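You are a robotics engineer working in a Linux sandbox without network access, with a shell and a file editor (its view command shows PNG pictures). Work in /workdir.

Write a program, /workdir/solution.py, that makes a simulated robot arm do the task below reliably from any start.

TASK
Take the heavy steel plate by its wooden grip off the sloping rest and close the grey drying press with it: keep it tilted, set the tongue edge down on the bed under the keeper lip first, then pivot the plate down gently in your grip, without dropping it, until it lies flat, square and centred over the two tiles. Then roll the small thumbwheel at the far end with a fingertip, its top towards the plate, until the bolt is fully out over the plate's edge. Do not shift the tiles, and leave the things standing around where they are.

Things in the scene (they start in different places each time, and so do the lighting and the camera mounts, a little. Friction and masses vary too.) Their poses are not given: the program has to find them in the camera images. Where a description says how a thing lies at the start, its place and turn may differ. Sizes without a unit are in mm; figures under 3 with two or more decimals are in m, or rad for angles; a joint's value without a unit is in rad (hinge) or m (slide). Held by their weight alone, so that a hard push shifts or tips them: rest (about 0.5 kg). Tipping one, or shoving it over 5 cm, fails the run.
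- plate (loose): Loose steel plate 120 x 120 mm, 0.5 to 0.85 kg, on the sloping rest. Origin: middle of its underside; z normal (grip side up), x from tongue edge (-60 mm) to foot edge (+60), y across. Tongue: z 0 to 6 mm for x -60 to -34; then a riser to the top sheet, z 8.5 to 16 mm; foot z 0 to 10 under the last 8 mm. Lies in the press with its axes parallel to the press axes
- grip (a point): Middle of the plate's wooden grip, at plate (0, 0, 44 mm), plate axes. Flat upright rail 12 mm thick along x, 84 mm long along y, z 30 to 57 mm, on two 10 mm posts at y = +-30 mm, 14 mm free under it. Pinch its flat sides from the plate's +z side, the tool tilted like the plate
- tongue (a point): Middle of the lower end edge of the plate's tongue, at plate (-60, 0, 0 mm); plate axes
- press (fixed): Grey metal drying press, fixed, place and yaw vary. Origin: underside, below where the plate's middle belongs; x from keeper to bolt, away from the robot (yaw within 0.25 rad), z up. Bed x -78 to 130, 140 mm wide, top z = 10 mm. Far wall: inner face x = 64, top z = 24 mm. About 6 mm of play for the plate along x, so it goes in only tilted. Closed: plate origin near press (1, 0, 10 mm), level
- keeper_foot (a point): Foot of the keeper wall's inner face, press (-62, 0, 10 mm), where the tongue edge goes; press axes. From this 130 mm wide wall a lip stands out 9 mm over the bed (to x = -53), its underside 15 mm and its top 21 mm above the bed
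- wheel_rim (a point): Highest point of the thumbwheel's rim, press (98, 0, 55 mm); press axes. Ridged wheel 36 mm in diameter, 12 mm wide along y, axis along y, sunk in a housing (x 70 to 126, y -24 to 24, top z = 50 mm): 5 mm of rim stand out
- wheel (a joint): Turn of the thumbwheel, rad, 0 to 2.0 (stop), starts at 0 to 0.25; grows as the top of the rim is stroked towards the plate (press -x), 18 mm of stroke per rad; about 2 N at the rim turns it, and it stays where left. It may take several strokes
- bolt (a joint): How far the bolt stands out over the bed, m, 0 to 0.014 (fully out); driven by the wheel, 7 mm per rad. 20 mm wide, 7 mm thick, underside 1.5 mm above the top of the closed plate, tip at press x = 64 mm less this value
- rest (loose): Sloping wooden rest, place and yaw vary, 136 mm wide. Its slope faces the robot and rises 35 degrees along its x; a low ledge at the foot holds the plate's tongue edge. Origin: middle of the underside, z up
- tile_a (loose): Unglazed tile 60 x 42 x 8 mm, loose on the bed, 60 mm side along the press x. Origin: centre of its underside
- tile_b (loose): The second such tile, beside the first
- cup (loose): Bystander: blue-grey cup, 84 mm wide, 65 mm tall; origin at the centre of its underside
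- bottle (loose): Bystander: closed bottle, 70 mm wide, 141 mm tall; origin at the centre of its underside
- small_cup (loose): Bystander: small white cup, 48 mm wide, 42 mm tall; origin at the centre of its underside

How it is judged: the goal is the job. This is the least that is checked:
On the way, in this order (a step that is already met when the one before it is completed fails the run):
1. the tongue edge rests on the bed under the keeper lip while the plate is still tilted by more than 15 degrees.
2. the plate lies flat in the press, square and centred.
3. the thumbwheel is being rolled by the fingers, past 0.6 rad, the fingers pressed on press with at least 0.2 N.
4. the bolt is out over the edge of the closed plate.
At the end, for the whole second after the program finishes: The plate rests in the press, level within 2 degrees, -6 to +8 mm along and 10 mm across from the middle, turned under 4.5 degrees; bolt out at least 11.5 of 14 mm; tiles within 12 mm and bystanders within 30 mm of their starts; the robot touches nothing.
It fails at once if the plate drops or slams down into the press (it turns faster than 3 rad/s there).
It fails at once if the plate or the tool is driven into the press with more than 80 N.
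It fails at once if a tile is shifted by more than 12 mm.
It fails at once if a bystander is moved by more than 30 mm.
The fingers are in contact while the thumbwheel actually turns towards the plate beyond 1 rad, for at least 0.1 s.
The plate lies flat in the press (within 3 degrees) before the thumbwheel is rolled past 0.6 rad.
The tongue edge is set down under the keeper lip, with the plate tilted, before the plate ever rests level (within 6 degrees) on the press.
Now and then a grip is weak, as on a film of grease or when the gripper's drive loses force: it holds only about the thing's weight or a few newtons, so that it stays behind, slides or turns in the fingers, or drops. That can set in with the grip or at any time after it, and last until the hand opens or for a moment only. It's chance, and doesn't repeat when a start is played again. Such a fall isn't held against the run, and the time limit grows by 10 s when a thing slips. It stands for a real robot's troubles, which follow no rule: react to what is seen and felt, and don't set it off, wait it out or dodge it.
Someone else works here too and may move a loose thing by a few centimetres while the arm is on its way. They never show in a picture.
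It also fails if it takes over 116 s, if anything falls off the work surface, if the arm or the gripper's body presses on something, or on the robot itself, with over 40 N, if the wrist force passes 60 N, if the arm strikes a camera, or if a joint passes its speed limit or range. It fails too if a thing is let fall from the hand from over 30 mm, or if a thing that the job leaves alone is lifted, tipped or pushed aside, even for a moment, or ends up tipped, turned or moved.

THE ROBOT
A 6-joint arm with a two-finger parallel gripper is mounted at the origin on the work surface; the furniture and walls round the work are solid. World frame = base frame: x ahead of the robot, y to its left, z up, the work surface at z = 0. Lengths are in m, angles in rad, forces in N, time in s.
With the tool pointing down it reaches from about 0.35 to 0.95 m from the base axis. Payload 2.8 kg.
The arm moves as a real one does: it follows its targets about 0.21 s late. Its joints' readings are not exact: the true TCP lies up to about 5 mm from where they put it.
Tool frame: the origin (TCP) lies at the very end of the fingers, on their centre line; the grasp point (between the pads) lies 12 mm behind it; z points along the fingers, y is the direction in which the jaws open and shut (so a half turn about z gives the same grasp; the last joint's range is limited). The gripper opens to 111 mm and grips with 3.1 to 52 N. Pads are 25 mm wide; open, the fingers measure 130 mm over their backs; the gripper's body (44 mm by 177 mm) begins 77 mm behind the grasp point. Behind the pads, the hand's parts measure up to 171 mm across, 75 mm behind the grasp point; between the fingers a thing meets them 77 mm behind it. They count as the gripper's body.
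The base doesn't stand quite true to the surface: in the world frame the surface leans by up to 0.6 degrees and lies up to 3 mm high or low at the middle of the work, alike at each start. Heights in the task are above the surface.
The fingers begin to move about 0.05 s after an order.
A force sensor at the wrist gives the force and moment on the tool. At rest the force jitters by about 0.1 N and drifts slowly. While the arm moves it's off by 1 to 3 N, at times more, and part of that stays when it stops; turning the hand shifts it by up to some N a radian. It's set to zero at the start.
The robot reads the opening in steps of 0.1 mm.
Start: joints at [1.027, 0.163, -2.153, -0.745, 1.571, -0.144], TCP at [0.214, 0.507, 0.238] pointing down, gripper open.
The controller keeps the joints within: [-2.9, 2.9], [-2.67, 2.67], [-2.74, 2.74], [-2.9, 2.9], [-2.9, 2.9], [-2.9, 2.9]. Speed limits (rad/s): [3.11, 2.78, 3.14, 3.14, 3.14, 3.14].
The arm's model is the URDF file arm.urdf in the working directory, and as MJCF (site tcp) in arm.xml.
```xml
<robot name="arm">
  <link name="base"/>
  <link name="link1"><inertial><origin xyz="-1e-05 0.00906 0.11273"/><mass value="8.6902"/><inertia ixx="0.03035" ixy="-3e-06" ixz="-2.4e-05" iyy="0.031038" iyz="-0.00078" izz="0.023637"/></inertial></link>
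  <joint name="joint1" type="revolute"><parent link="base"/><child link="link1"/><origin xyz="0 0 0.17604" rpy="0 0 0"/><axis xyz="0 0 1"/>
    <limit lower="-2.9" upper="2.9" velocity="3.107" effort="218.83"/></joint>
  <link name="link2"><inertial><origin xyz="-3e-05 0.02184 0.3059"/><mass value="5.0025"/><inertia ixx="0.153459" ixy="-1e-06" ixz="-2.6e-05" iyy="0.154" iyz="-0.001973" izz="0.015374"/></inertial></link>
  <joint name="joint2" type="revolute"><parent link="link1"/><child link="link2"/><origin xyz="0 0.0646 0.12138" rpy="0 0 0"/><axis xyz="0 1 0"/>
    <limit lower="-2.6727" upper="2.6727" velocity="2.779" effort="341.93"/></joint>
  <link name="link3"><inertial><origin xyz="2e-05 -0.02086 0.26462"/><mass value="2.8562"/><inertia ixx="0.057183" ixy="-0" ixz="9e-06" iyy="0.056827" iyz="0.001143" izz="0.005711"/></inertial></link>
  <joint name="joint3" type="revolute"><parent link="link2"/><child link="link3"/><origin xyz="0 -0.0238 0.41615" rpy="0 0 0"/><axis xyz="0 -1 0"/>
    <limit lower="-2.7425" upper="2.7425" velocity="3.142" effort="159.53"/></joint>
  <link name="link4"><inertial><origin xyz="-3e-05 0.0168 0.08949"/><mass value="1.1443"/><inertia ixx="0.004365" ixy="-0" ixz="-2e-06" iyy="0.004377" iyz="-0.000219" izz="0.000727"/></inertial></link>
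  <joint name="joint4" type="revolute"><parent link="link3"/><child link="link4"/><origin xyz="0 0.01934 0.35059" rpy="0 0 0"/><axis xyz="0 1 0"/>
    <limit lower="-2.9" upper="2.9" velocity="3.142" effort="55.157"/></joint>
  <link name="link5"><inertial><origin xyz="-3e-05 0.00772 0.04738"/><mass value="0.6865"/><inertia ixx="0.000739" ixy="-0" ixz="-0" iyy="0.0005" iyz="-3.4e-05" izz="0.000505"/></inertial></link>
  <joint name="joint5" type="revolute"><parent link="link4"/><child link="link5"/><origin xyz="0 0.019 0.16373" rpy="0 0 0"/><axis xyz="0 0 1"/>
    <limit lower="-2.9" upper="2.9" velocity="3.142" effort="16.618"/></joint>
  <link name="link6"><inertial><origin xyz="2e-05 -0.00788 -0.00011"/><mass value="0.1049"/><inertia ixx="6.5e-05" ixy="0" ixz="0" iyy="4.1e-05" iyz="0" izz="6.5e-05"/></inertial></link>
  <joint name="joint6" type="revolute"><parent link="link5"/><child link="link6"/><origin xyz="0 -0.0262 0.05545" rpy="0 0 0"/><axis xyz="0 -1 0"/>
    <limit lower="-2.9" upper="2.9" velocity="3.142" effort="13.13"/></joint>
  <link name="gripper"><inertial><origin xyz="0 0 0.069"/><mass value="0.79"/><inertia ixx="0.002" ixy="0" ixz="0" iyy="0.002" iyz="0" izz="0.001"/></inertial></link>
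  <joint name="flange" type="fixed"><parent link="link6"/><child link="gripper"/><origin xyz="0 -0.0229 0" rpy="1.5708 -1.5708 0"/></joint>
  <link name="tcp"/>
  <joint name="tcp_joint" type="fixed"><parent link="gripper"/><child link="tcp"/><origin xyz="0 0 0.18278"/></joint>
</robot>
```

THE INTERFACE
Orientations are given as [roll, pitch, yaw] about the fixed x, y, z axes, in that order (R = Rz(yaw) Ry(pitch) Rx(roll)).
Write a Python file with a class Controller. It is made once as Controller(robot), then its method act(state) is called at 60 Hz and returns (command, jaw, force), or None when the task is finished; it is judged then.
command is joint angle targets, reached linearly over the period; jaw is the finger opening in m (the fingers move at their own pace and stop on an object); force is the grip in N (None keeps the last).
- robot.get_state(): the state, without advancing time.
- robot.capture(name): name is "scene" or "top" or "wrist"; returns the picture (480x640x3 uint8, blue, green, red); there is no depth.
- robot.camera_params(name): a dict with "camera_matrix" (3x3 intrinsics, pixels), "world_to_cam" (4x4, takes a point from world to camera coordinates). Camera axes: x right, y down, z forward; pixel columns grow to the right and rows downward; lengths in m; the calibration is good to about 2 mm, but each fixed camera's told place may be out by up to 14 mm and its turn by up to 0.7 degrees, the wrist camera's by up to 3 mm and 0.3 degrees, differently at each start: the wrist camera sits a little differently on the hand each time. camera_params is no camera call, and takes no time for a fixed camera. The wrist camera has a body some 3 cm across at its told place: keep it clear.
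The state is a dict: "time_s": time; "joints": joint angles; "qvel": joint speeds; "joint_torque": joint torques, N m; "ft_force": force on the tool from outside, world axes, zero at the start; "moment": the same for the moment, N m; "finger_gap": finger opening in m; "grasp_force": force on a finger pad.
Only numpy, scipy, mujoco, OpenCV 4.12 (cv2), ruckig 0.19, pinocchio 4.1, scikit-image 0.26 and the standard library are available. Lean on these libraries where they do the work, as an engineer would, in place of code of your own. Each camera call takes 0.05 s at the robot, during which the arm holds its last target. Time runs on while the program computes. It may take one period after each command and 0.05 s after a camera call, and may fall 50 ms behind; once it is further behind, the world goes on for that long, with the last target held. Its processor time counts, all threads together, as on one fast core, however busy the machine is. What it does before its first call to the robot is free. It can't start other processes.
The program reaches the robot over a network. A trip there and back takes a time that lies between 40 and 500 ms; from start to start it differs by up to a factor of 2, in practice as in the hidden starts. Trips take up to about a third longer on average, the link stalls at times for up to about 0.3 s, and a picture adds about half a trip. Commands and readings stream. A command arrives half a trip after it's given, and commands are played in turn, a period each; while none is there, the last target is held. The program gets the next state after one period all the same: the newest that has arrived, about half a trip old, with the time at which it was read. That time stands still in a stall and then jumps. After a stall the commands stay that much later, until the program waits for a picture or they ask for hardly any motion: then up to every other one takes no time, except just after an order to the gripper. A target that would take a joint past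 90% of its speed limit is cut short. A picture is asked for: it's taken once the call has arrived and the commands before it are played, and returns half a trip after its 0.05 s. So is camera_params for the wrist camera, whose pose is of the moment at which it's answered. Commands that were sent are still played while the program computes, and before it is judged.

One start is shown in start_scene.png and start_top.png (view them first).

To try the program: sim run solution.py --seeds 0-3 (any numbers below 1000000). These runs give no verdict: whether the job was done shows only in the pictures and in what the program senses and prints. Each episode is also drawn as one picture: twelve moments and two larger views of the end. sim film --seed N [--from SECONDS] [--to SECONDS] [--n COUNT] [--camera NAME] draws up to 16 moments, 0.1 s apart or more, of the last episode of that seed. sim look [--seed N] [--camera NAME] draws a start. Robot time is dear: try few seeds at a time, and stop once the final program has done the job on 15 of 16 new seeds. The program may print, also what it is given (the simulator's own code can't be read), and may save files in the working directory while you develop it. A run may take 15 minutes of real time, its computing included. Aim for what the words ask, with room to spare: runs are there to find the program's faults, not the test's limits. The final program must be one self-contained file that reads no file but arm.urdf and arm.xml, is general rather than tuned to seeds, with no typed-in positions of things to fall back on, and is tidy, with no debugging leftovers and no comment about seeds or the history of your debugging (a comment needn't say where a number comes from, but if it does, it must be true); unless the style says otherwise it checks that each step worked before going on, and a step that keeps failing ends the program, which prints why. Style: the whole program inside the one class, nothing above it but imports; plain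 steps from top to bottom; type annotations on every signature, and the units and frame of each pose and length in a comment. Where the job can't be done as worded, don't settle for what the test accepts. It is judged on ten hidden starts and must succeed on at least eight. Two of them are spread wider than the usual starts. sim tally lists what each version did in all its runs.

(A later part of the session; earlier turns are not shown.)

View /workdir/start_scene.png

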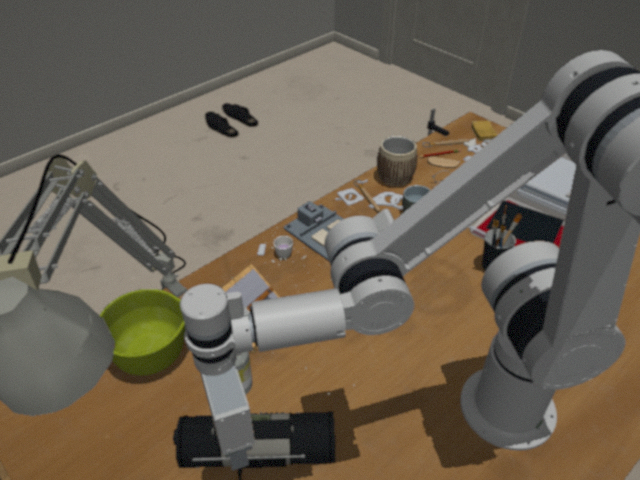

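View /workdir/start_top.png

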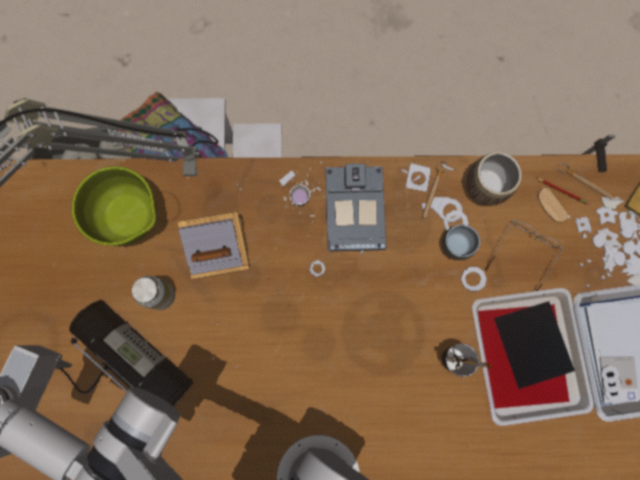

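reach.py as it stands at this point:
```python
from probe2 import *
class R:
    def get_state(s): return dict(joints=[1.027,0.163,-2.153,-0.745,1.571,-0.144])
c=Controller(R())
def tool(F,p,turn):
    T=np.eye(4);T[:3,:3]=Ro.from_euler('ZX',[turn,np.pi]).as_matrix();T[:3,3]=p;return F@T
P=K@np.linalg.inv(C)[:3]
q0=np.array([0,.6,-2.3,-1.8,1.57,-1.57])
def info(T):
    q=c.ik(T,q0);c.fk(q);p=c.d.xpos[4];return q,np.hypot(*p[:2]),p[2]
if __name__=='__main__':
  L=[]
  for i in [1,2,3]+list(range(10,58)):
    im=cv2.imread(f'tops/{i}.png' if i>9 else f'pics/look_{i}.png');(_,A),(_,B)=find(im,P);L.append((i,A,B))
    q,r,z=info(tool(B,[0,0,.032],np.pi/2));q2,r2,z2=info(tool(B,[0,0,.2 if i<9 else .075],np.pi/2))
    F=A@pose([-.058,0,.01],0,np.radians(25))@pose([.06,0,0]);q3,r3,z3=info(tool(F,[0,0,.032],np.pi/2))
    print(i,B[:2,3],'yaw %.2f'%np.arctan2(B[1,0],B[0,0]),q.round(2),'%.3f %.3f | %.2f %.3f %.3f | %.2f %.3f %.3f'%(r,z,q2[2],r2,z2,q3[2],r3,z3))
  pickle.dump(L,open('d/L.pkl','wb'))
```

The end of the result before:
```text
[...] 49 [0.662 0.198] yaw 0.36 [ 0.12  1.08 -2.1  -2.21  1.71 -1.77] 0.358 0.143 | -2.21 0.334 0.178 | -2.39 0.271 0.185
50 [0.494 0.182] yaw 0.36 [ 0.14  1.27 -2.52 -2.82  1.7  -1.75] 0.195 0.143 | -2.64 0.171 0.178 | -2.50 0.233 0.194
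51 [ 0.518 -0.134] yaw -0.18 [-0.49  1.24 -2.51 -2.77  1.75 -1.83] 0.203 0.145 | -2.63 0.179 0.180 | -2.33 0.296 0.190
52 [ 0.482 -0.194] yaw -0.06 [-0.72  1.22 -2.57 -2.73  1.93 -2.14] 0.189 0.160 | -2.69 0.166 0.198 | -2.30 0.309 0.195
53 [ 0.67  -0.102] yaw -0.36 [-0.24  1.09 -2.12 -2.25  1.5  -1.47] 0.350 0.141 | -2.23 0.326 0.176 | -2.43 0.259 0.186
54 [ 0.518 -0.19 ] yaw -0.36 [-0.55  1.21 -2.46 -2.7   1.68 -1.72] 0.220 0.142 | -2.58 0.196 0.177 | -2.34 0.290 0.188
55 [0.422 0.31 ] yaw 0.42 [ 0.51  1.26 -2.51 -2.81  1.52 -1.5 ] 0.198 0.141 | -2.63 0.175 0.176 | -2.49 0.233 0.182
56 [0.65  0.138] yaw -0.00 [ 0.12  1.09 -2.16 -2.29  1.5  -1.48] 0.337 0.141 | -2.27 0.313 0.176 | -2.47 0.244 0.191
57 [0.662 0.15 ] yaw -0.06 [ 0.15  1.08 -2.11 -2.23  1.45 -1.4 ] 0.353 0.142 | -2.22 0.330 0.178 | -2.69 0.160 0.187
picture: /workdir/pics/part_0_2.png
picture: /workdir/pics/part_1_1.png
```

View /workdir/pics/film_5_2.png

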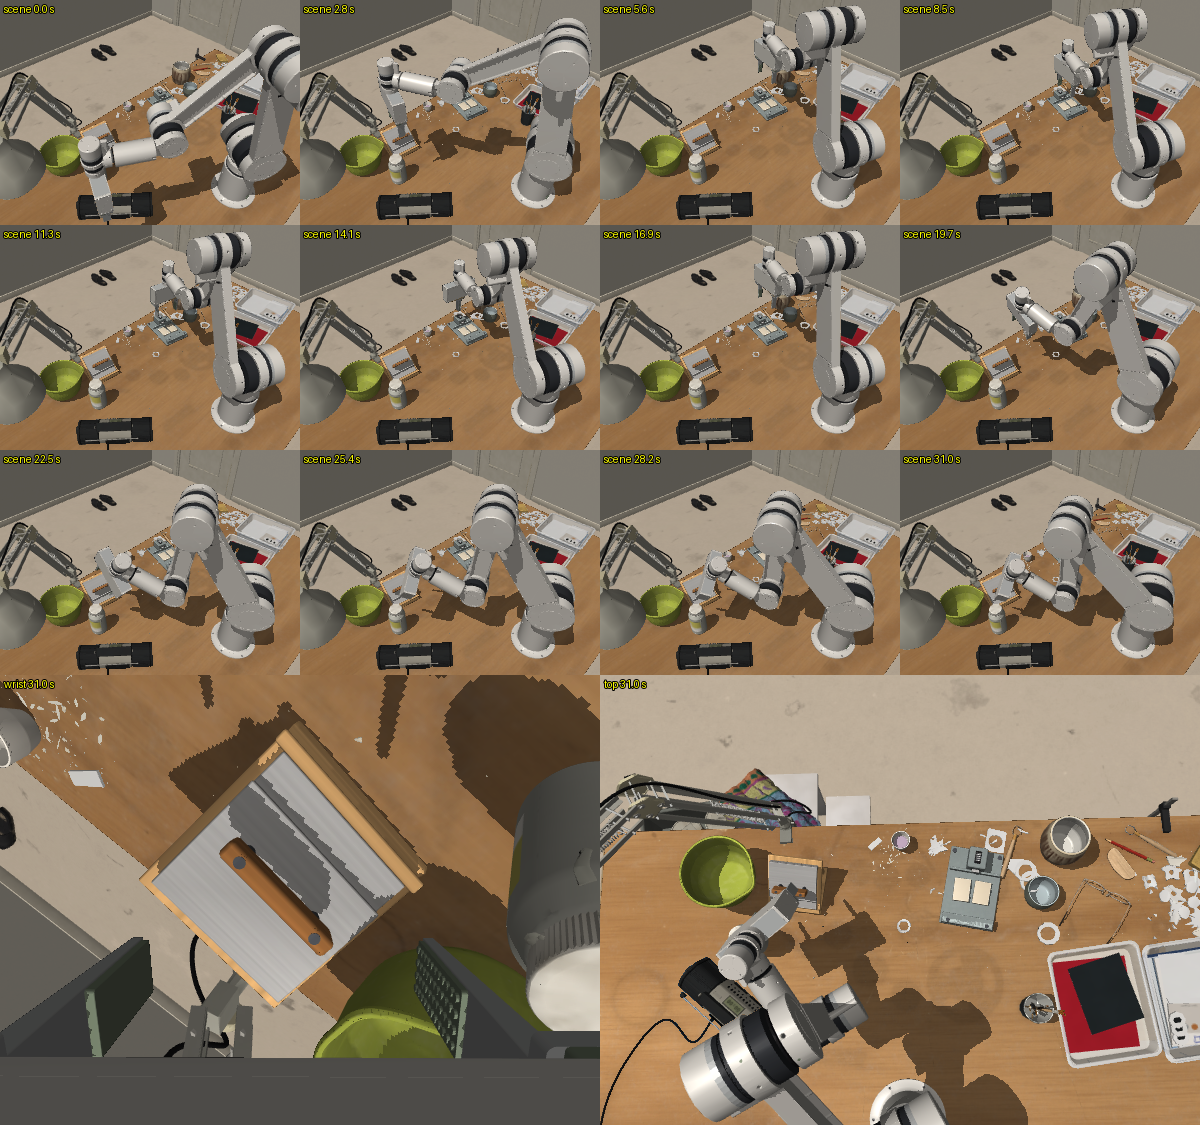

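```bash
cd /workdir; cat > ov.py <<'E'
from reach import *
Ks=np.array([[605.61,0,313.05],[0,605.61,238.72],[0,0,1]])
Cs=np.array([[-0.7217,-0.4689,0.5092,-0.2177],[-0.692,0.5066,-0.5143,0.7159],[-0.0168,-0.7235,-0.6901,1.06],[0,0,0,1]])
c.fk(np.array([1.027,0.163,-2.153,-0.745,1.571,-0.144]))
cyl=[(0,'z',(0,0,0),0,.176,.075),(1,'y',(0,0,.121),-.09,.065,.085),(2,'y',(0,0,0),0,.05,.085),(4,'y',(0,0,0),-.06,.06,.055),(4,'z',(0,.019,0),.05,.164,.04),(5,'y',(0,0,.055),-.03,.06,.04),(2,'y',(0,0,.416),-.11,.04,.07)]
out=[]
for f,PP in (('start_scene.png',Ks@np.linalg.inv(Cs)[:3]),('start_top.png',P)):
    im=cv2.resize(cv2.imread(f),None,fx=2.5,fy=2.5,interpolation=cv2.INTER_CUBIC)
    for b,ax,o,a0,a1,r in cyl:
        t=np.linspace(0,6.283,40)
        for a in (a0,a1):
            p=np.c_[r*np.cos(t),r*np.sin(t),a+0*t]
            if ax=='y':p=p[:,[0,2,1]]
            p=(p+o)@c.d.xmat[b].reshape(3,3).T+c.d.xpos[b]
            cv2.polylines(im,[(proj(PP,p)*2.5).astype(np.int32)],True,(0,0,255))
    out.append(im)
cv2.imwrite('m.png',out[0])
E
python ov.py
```

View /workdir/m.png

View /workdir/pics/part_1_1.png

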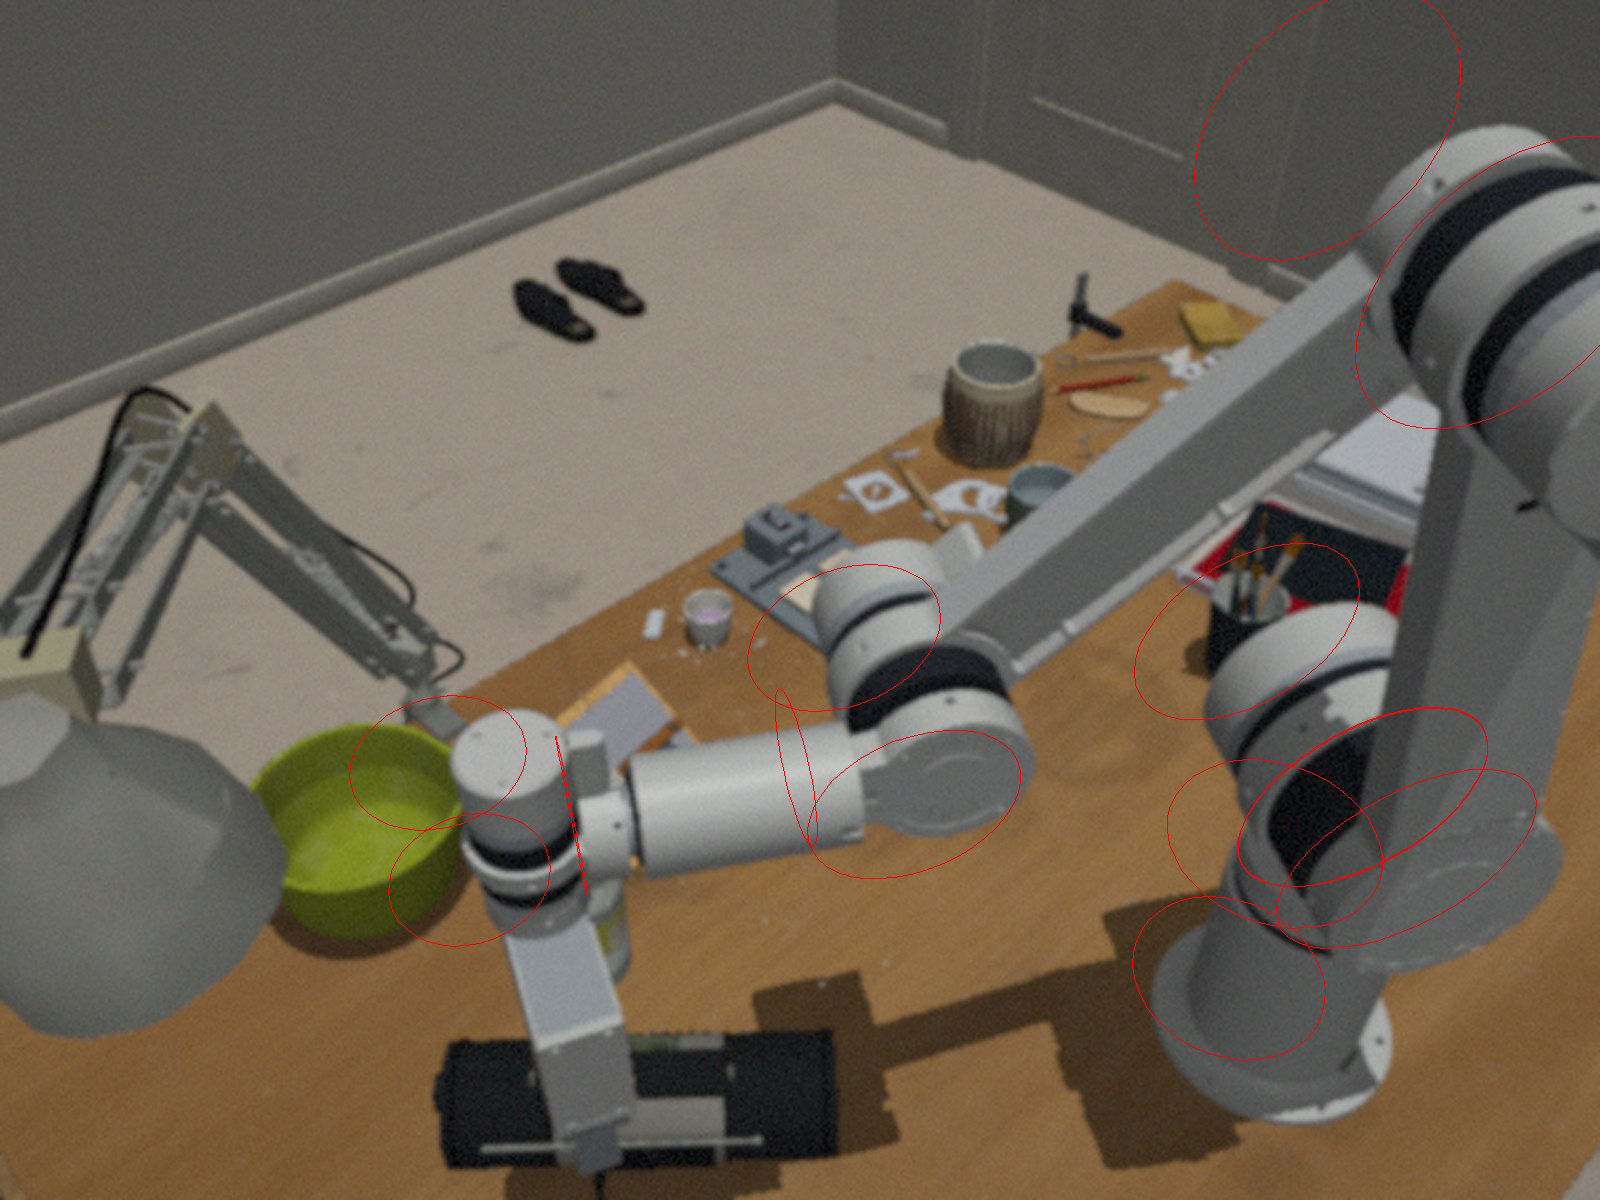

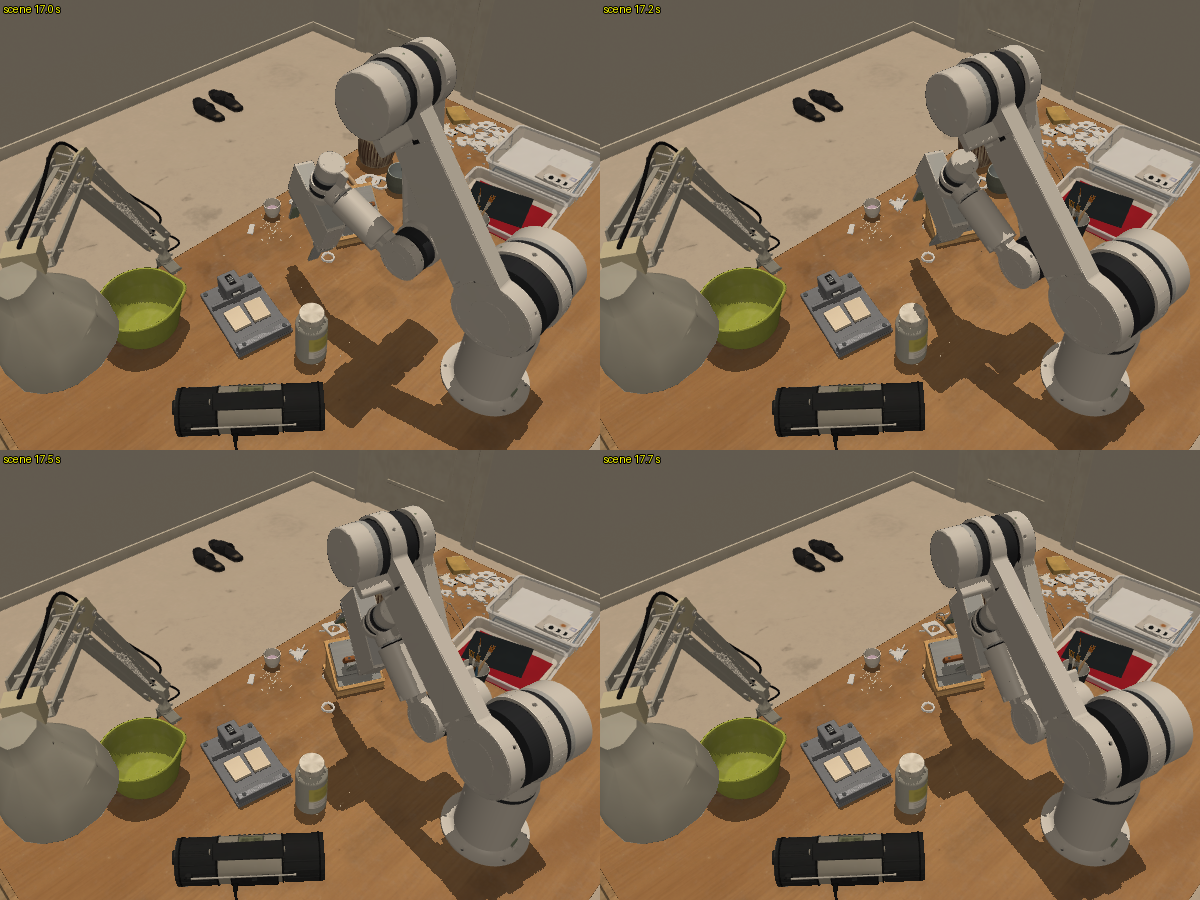

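```bash
cd /workdir; cat > caps.py <<'E'
from reach import *
import itertools
caps=dict(base=(0,(0,0,0),(0,0,.2),.075),shoulder=(1,(0,-.06,.121),(0,.10,.121),.085),upper=(2,(0,.025,0),(0,.025,.416),.04),elbow=(2,(0,-.08,.416),(0,.06,.416),.065),fore=(3,(0,-.025,0),(0,-.025,.35),.03),
 j4=(4,(0,-.06,0),(0,.03,0),.05),l4=(4,(0,.019,0),(0,.019,.2),.038),j6=(5,(0,-.03,.055),(0,.05,.055),.03))
def pts(n):
    b,a,e,r=caps[n];return np.linspace(a,e,25)@c.d.xmat[b].reshape(3,3).T+c.d.xpos[b],r
def clear(q):
    c.fk(q);o={}
    for a,b in [('j4','base'),('j4','shoulder'),('j4','upper'),('l4','upper'),('j6','upper'),('j6','elbow'),('j6','fore')]:
        (p,r),(s,t)=pts(a),pts(b);o[a+'-'+b]=int(1e3*(np.linalg.norm(p[:,None]-s,axis=2).min()-r-t))
    return o
if __name__=='__main__':
    L=pickle.load(open('d/L.pkl','rb'))
    q=c.ik(tool(L[0][2],[0,0,.2],np.pi/2),q0);print(q,clear(q));q[2]=-2.74;print(clear(q))
    q=np.array([-0.755,0.4621,-2.7205,-2.0059,2.0505,0.7334]);print(clear(q))
    for i,A,B in L:
        q=c.ik(tool(B,[0,0,.032],np.pi/2),q0);print(i,q.round(2),clear(q))
E
python caps.py; sim film --seed 1 --from 17.6 --to 17.8 --n 1 --camera scene; sim film --seed 3 --from 28.5 --to 28.8 --n 1 --camera scene
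```

```text
[-0.2682  0.7785 -2.8257 -2.6337  1.45   -1.3965] {'j4-base': 32, 'j4-shoulder': 1, 'j4-upper': 18, 'l4-upper': 31, 'j6-upper': 32, 'j6-elbow': 54, 'j6-fore': 33}
{'j4-base': 51, 'j4-shoulder': 30, 'j4-upper': 47, 'l4-upper': 59, 'j6-upper': 41, 'j6-elbow': 54, 'j6-fore': 33}
{'j4-base': 83, 'j4-shoulder': 37, 'j4-upper': 53, 'l4-upper': 65, 'j6-upper': 185, 'j6-elbow': 187, 'j6-fore': 124}
1 [-0.32  1.18 -2.43 -2.64  1.48 -1.44] {'j4-base': 102, 'j4-shoulder': 140, 'j4-upper': 140, 'l4-upper': 109, 'j6-upper': 64, 'j6-elbow': 52, 'j6-fore': 31}
2 [ 0.45  1.05 -2.13 -2.14  1.26 -1.09] {'j4-base': 221, 'j4-shoulder': 239, 'j4-upper': 206, 'l4-upper': 216, 'j6-upper': 178, 'j6-elbow': 153, 'j6-fore': 116}
3 [-0.52  1.06 -2.34 -2.32  1.95 -2.17] {'j4-base': 148, 'j4-shoulder': 169, 'j4-upper': 161, 'l4-upper': 174, 'j6-upper': 141, 'j6-elbow': 115, 'j6-fore': 76}
10 [ 0.07  1.25 -2.51 -2.79  1.7  -1.76] {'j4-base': 65, 'j4-shoulder': 110, 'j4-upper': 116, 'l4-upper': 73, 'j6-upper': 29, 'j6-elbow': 36, 'j6-fore': 3}
11 [ 0.25  1.25 -2.56 -2.78  1.27 -1.11] {'j4-base': 51, 'j4-shoulder': 91, 'j4-upper': 101, 'l4-upper': 70, 'j6-upper': 27, 'j6-elbow': 37, 'j6-fore': 24}
12 [-0.65  1.22 -2.51 -2.71  1.83 -1.96] {'j4-base': 71, 'j4-shoulder': 110, 'j4-upper': 116, 'l4-upper': 88, 'j6-upper': 47, 'j6-elbow': 44, 'j6-fore': 8}
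13 [-0.28  1.08 -2.12 -2.23  1.42 -1.35] {'j4-base': 220, 'j4-shoulder': 242, 'j4-upper': 208, 'l4-upper': 200, 'j6-upper': 158, 'j6-elbow': 133, 'j6-fore': 99}
14 [-0.37  1.08 -2.22 -2.31  1.78 -1.88] {'j4-base': 187, 'j4-shoulder': 211, 'j4-upper': 189, 'l4-upper': 184, 'j6-upper': 142, 'j6-elbow': 116, 'j6-fore': 79}
15 [ 0.24  1.14 -2.41 -2.55  1.34 -1.22] {'j4-base': 114, 'j4-shoulder': 146, 'j4-upper': 144, 'l4-upper': 128, 'j6-upper': 85, 'j6-elbow': 68, 'j6-fore': 50}
16 [-0.17  1.18 -2.46 -2.63  1.8  -1.91] {'j4-base': 94, 'j4-shoulder': 130, 'j4-upper': 132, 'l4-upper': 109, 'j6-upper': 67, 'j6-elbow': 55, 'j6-fore': 22}
17 [ 0.25  1.21 -2.46 -2.71  1.53 -1.51] {'j4-base': 88, 'j4-shoulder': 129, 'j4-upper': 132, 'l4-upper': 95, 'j6-upper': 49, 'j6-elbow': 44, 'j6-fore': 20}
18 [-0.38  1.4  -2.61 -3.05  1.61 -1.63] {'j4-base': 18, 'j4-shoulder': 77, 'j4-upper': 88, 'l4-upper': 16, 'j6-upper': -27, 'j6-elbow': 35, 'j6-fore': 2}
19 [-0.28  1.09 -2.18 -2.31  1.63 -1.65] {'j4-base': 197, 'j4-shoulder': 223, 'j4-upper': 197, 'l4-upper': 183, 'j6-upper': 139, 'j6-elbow': 114, 'j6-fore': 81}
20 [-0.45  1.34 -2.61 -2.93  1.85 -2.  ] {'j4-base': 26, 'j4-shoulder': 74, 'j4-upper': 86, 'l4-upper': 37, 'j6-upper': -2, 'j6-elbow': 31, 'j6-fore': -10}
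21 [ 0.54  1.06 -2.41 -2.37  1.15 -0.89] {'j4-base': 122, 'j4-shoulder': 144, 'j4-upper': 142, 'l4-upper': 155, 'j6-upper': 128, 'j6-elbow': 107, 'j6-fore': 86}
22 [ 0.53  1.17 -2.49 -2.61  1.24 -1.07] {'j4-base': 84, 'j4-shoulder': 117, 'j4-upper': 122, 'l4-upper': 109, 'j6-upper': 68, 'j6-elbow': 58, 'j6-fore': 45}
23 [ 0.27  1.07 -2.09 -2.18  1.38 -1.3 ] {'j4-base': 231, 'j4-shoulder': 252, 'j4-upper': 213, 'l4-upper': 209, 'j6-upper': 168, 'j6-elbow': 143, 'j6-fore': 107}
24 [-0.48  1.26 -2.51 -2.81  1.57 -1.57] {'j4-base': 64, 'j4-shoulder': 110, 'j4-upper': 116, 'l4-upper': 69, 'j6-upper': 24, 'j6-elbow': 34, 'j6-fore': 7}
25 [-0.13  1.16 -2.44 -2.6   1.81 -1.93] {'j4-base': 100, 'j4-shoulder': 135, 'j4-upper': 136, 'l4-upper': 116, 'j6-upper': 75, 'j6-elbow': 60, 'j6-fore': 28}
26 [ 0.31  1.03 -2.2  -2.16  1.2  -0.99] {'j4-base': 200, 'j4-shoulder': 218, 'j4-upper': 193, 'l4-upper': 206, 'j6-upper': 175, 'j6-elbow': 150, 'j6-fore': 115}
27 [ 0.44  1.06 -2.16 -2.2   1.29 -1.15] {'j4-base': 211, 'j4-shoulder': 231, 'j4-upper': 201, 'l4-upper': 206, 'j6-upper': 166, 'j6-elbow': 141, 'j6-fore': 107}
28 [ 0.37  1.09 -2.23 -2.34  1.4  -1.32] {'j4-base': 180, 'j4-shoulder': 206, 'j4-upper': 186, 'l4-upper': 176, 'j6-upper': 133, 'j6-elbow': 108, 'j6-fore': 82}
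29 [-0.79  1.32 -2.73 -2.86  2.06 -2.44] {'j4-base': 1, 'j4-shoulder': 33, 'j4-upper': 50, 'l4-upper': 36, 'j6-upper': 5, 'j6-elbow': 34, 'j6-fore': -16}
30 [ 0.28  1.08 -2.13 -2.22  1.38 -1.29] {'j4-base': 218, 'j4-shoulder': 240, 'j4-upper': 206, 'l4-upper': 201, 'j6-upper': 160, 'j6-elbow': 135, 'j6-fore': 102}
31 [-0.69  1.09 -2.54 -2.46  2.05 -2.41] {'j4-base': 78, 'j4-shoulder': 98, 'j4-upper': 107, 'l4-upper': 119, 'j6-upper': 105, 'j6-elbow': 90, 'j6-fore': 51}
32 [ 0.14  1.26 -2.52 -2.8   1.73 -1.81] {'j4-base': 62, 'j4-shoulder': 107, 'j4-upper': 114, 'l4-upper': 71, 'j6-upper': 28, 'j6-elbow': 35, 'j6-fore': 1}
33 [-0.55  1.17 -2.5  -2.62  1.91 -2.09] {'j4-base': 80, 'j4-shoulder': 113, 'j4-upper': 119, 'l4-upper': 107, 'j6-upper': 68, 'j6-elbow': 57, 'j6-fore': 22}
34 [ 0.11  1.22 -2.52 -2.72  1.84 -1.98] {'j4-base': 68, 'j4-shoulder': 107, 'j4-upper': 114, 'l4-upper': 86, 'j6-upper': 46, 'j6-elbow': 43, 'j6-fore': 7}
35 [ 0.54  1.12 -2.45 -2.51  1.21 -1.  ] {'j4-base': 103, 'j4-shoulder': 131, 'j4-upper': 133, 'l4-upper': 134, 'j6-upper': 94, 'j6-elbow': 78, 'j6-fore': 62}
36 [ 0.28  1.12 -2.3  -2.45  1.45 -1.39] {'j4-base': 151, 'j4-shoulder': 182, 'j4-upper': 170, 'l4-upper': 153, 'j6-upper': 109, 'j6-elbow': 85, 'j6-fore': 62}
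37 [-0.25  1.08 -2.21 -2.31  1.38 -1.28] {'j4-base': 189, 'j4-shoulder': 213, 'j4-upper': 191, 'l4-upper': 184, 'j6-upper': 141, 'j6-elbow': 116, 'j6-fore': 88}
38 [ 0.34  1.09 -2.2  -2.31  1.41 -1.34] {'j4-base': 191, 'j4-shoulder': 216, 'j4-upper': 192, 'l4-upper': 183, 'j6-upper': 139, 'j6-elbow': 114, 'j6-fore': 86}
39 [ 0.3   1.24 -2.55 -2.75  1.27 -1.11] {'j4-base': 58, 'j4-shoulder': 97, 'j4-upper': 106, 'l4-upper': 78, 'j6-upper': 35, 'j6-elbow': 40, 'j6-fore': 27}
40 [-0.53  1.27 -2.63 -2.8   1.98 -2.24] {'j4-base': 30, 'j4-shoulder': 67, 'j4-upper': 80, 'l4-upper': 60, 'j6-upper': 24, 'j6-elbow': 37, 'j6-fore': -6}
41 [ 0.21  1.19 -2.46 -2.66  1.35 -1.24] {'j4-base': 89, 'j4-shoulder': 126, 'j4-upper': 129, 'l4-upper': 104, 'j6-upper': 60, 'j6-elbow': 51, 'j6-fore': 34}
42 [ 0.17  1.12 -2.28 -2.43  1.64 -1.68] {'j4-base': 160, 'j4-shoulder': 190, 'j4-upper': 176, 'l4-upper': 158, 'j6-upper': 114, 'j6-elbow': 89, 'j6-fore': 60}
43 [ 0.17  1.11 -2.33 -2.44  1.34 -1.23] {'j4-base': 145, 'j4-shoulder': 173, 'j4-upper': 164, 'l4-upper': 155, 'j6-upper': 112, 'j6-elbow': 89, 'j6-fore': 68}
44 [-0.63  1.2  -2.7  -2.67  2.09 -2.53] {'j4-base': 20, 'j4-shoulder': 43, 'j4-upper': 59, 'l4-upper': 71, 'j6-upper': 48, 'j6-elbow': 53, 'j6-fore': 12}
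45 [ 0.42  1.3  -2.59 -2.87  1.3  -1.17] {'j4-base': 38, 'j4-shoulder': 84, 'j4-upper': 95, 'l4-upper': 51, 'j6-upper': 7, 'j6-elbow': 32, 'j6-fore': 16}
46 [-0.27  1.14 -2.35 -2.53  1.59 -1.6 ] {'j4-base': 133, 'j4-shoulder': 167, 'j4-upper': 159, 'l4-upper': 135, 'j6-upper': 91, 'j6-elbow': 70, 'j6-fore': 44}
47 [ 0.15  1.28 -2.54 -2.85  1.72 -1.79] {'j4-base': 53, 'j4-shoulder': 100, 'j4-upper': 108, 'l4-upper': 60, 'j6-upper': 17, 'j6-elbow': 32, 'j6-fore': -1}
48 [ 0.35  1.08 -2.26 -2.33  1.31 -1.18] {'j4-base': 173, 'j4-shoulder': 197, 'j4-upper': 180, 'l4-upper': 179, 'j6-upper': 138, 'j6-elbow': 113, 'j6-fore': 87}
49 [ 0.12  1.08 -2.1  -2.21  1.71 -1.77] {'j4-base': 228, 'j4-shoulder': 250, 'j4-upper': 212, 'l4-upper': 203, 'j6-upper': 162, 'j6-elbow': 137, 'j6-fore': 96}
50 [ 0.14  1.27 -2.52 -2.82  1.7  -1.75] {'j4-base': 60, 'j4-shoulder': 106, 'j4-upper': 113, 'l4-upper': 67, 'j6-upper': 24, 'j6-elbow': 34, 'j6-fore': 1}
51 [-0.49  1.24 -2.51 -2.77  1.75 -1.83] {'j4-base': 68, 'j4-shoulder': 111, 'j4-upper': 117, 'l4-upper': 78, 'j6-upper': 35, 'j6-elbow': 38, 'j6-fore': 4}
52 [-0.72  1.22 -2.57 -2.73  1.93 -2.14] {'j4-base': 53, 'j4-shoulder': 90, 'j4-upper': 100, 'l4-upper': 81, 'j6-upper': 42, 'j6-elbow': 44, 'j6-fore': 4}
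53 [-0.24  1.09 -2.12 -2.25  1.5  -1.47] {'j4-base': 219, 'j4-shoulder': 243, 'j4-upper': 208, 'l4-upper': 196, 'j6-upper': 153, 'j6-elbow': 128, 'j6-fore': 94}
54 [-0.55  1.21 -2.46 -2.7   1.68 -1.72] {'j4-base': 86, 'j4-shoulder': 127, 'j4-upper': 130, 'l4-upper': 94, 'j6-upper': 50, 'j6-elbow': 44, 'j6-fore': 15}
55 [ 0.51  1.26 -2.51 -2.81  1.52 -1.5 ] {'j4-base': 63, 'j4-shoulder': 110, 'j4-upper': 116, 'l4-upper': 69, 'j6-upper': 24, 'j6-elbow': 34, 'j6-fore': 9}
56 [ 0.12  1.09 -2.16 -2.29  1.5  -1.48] {'j4-base': 206, 'j4-shoulder': 231, 'j4-upper': 201, 'l4-upper': 188, 'j6-upper': 145, 'j6-elbow': 120, 'j6-fore': 88}
57 [ 0.15  1.08 -2.11 -2.23  1.45 -1.4 ] {'j4-base': 223, 'j4-shoulder': 246, 'j4-upper': 210, 'l4-upper': 200, 'j6-upper': 158, 'j6-elbow': 133, 'j6-fore': 99}
picture: /workdir/pics/part_2_1.png
picture: /workdir/pics/part_3_3.png
```

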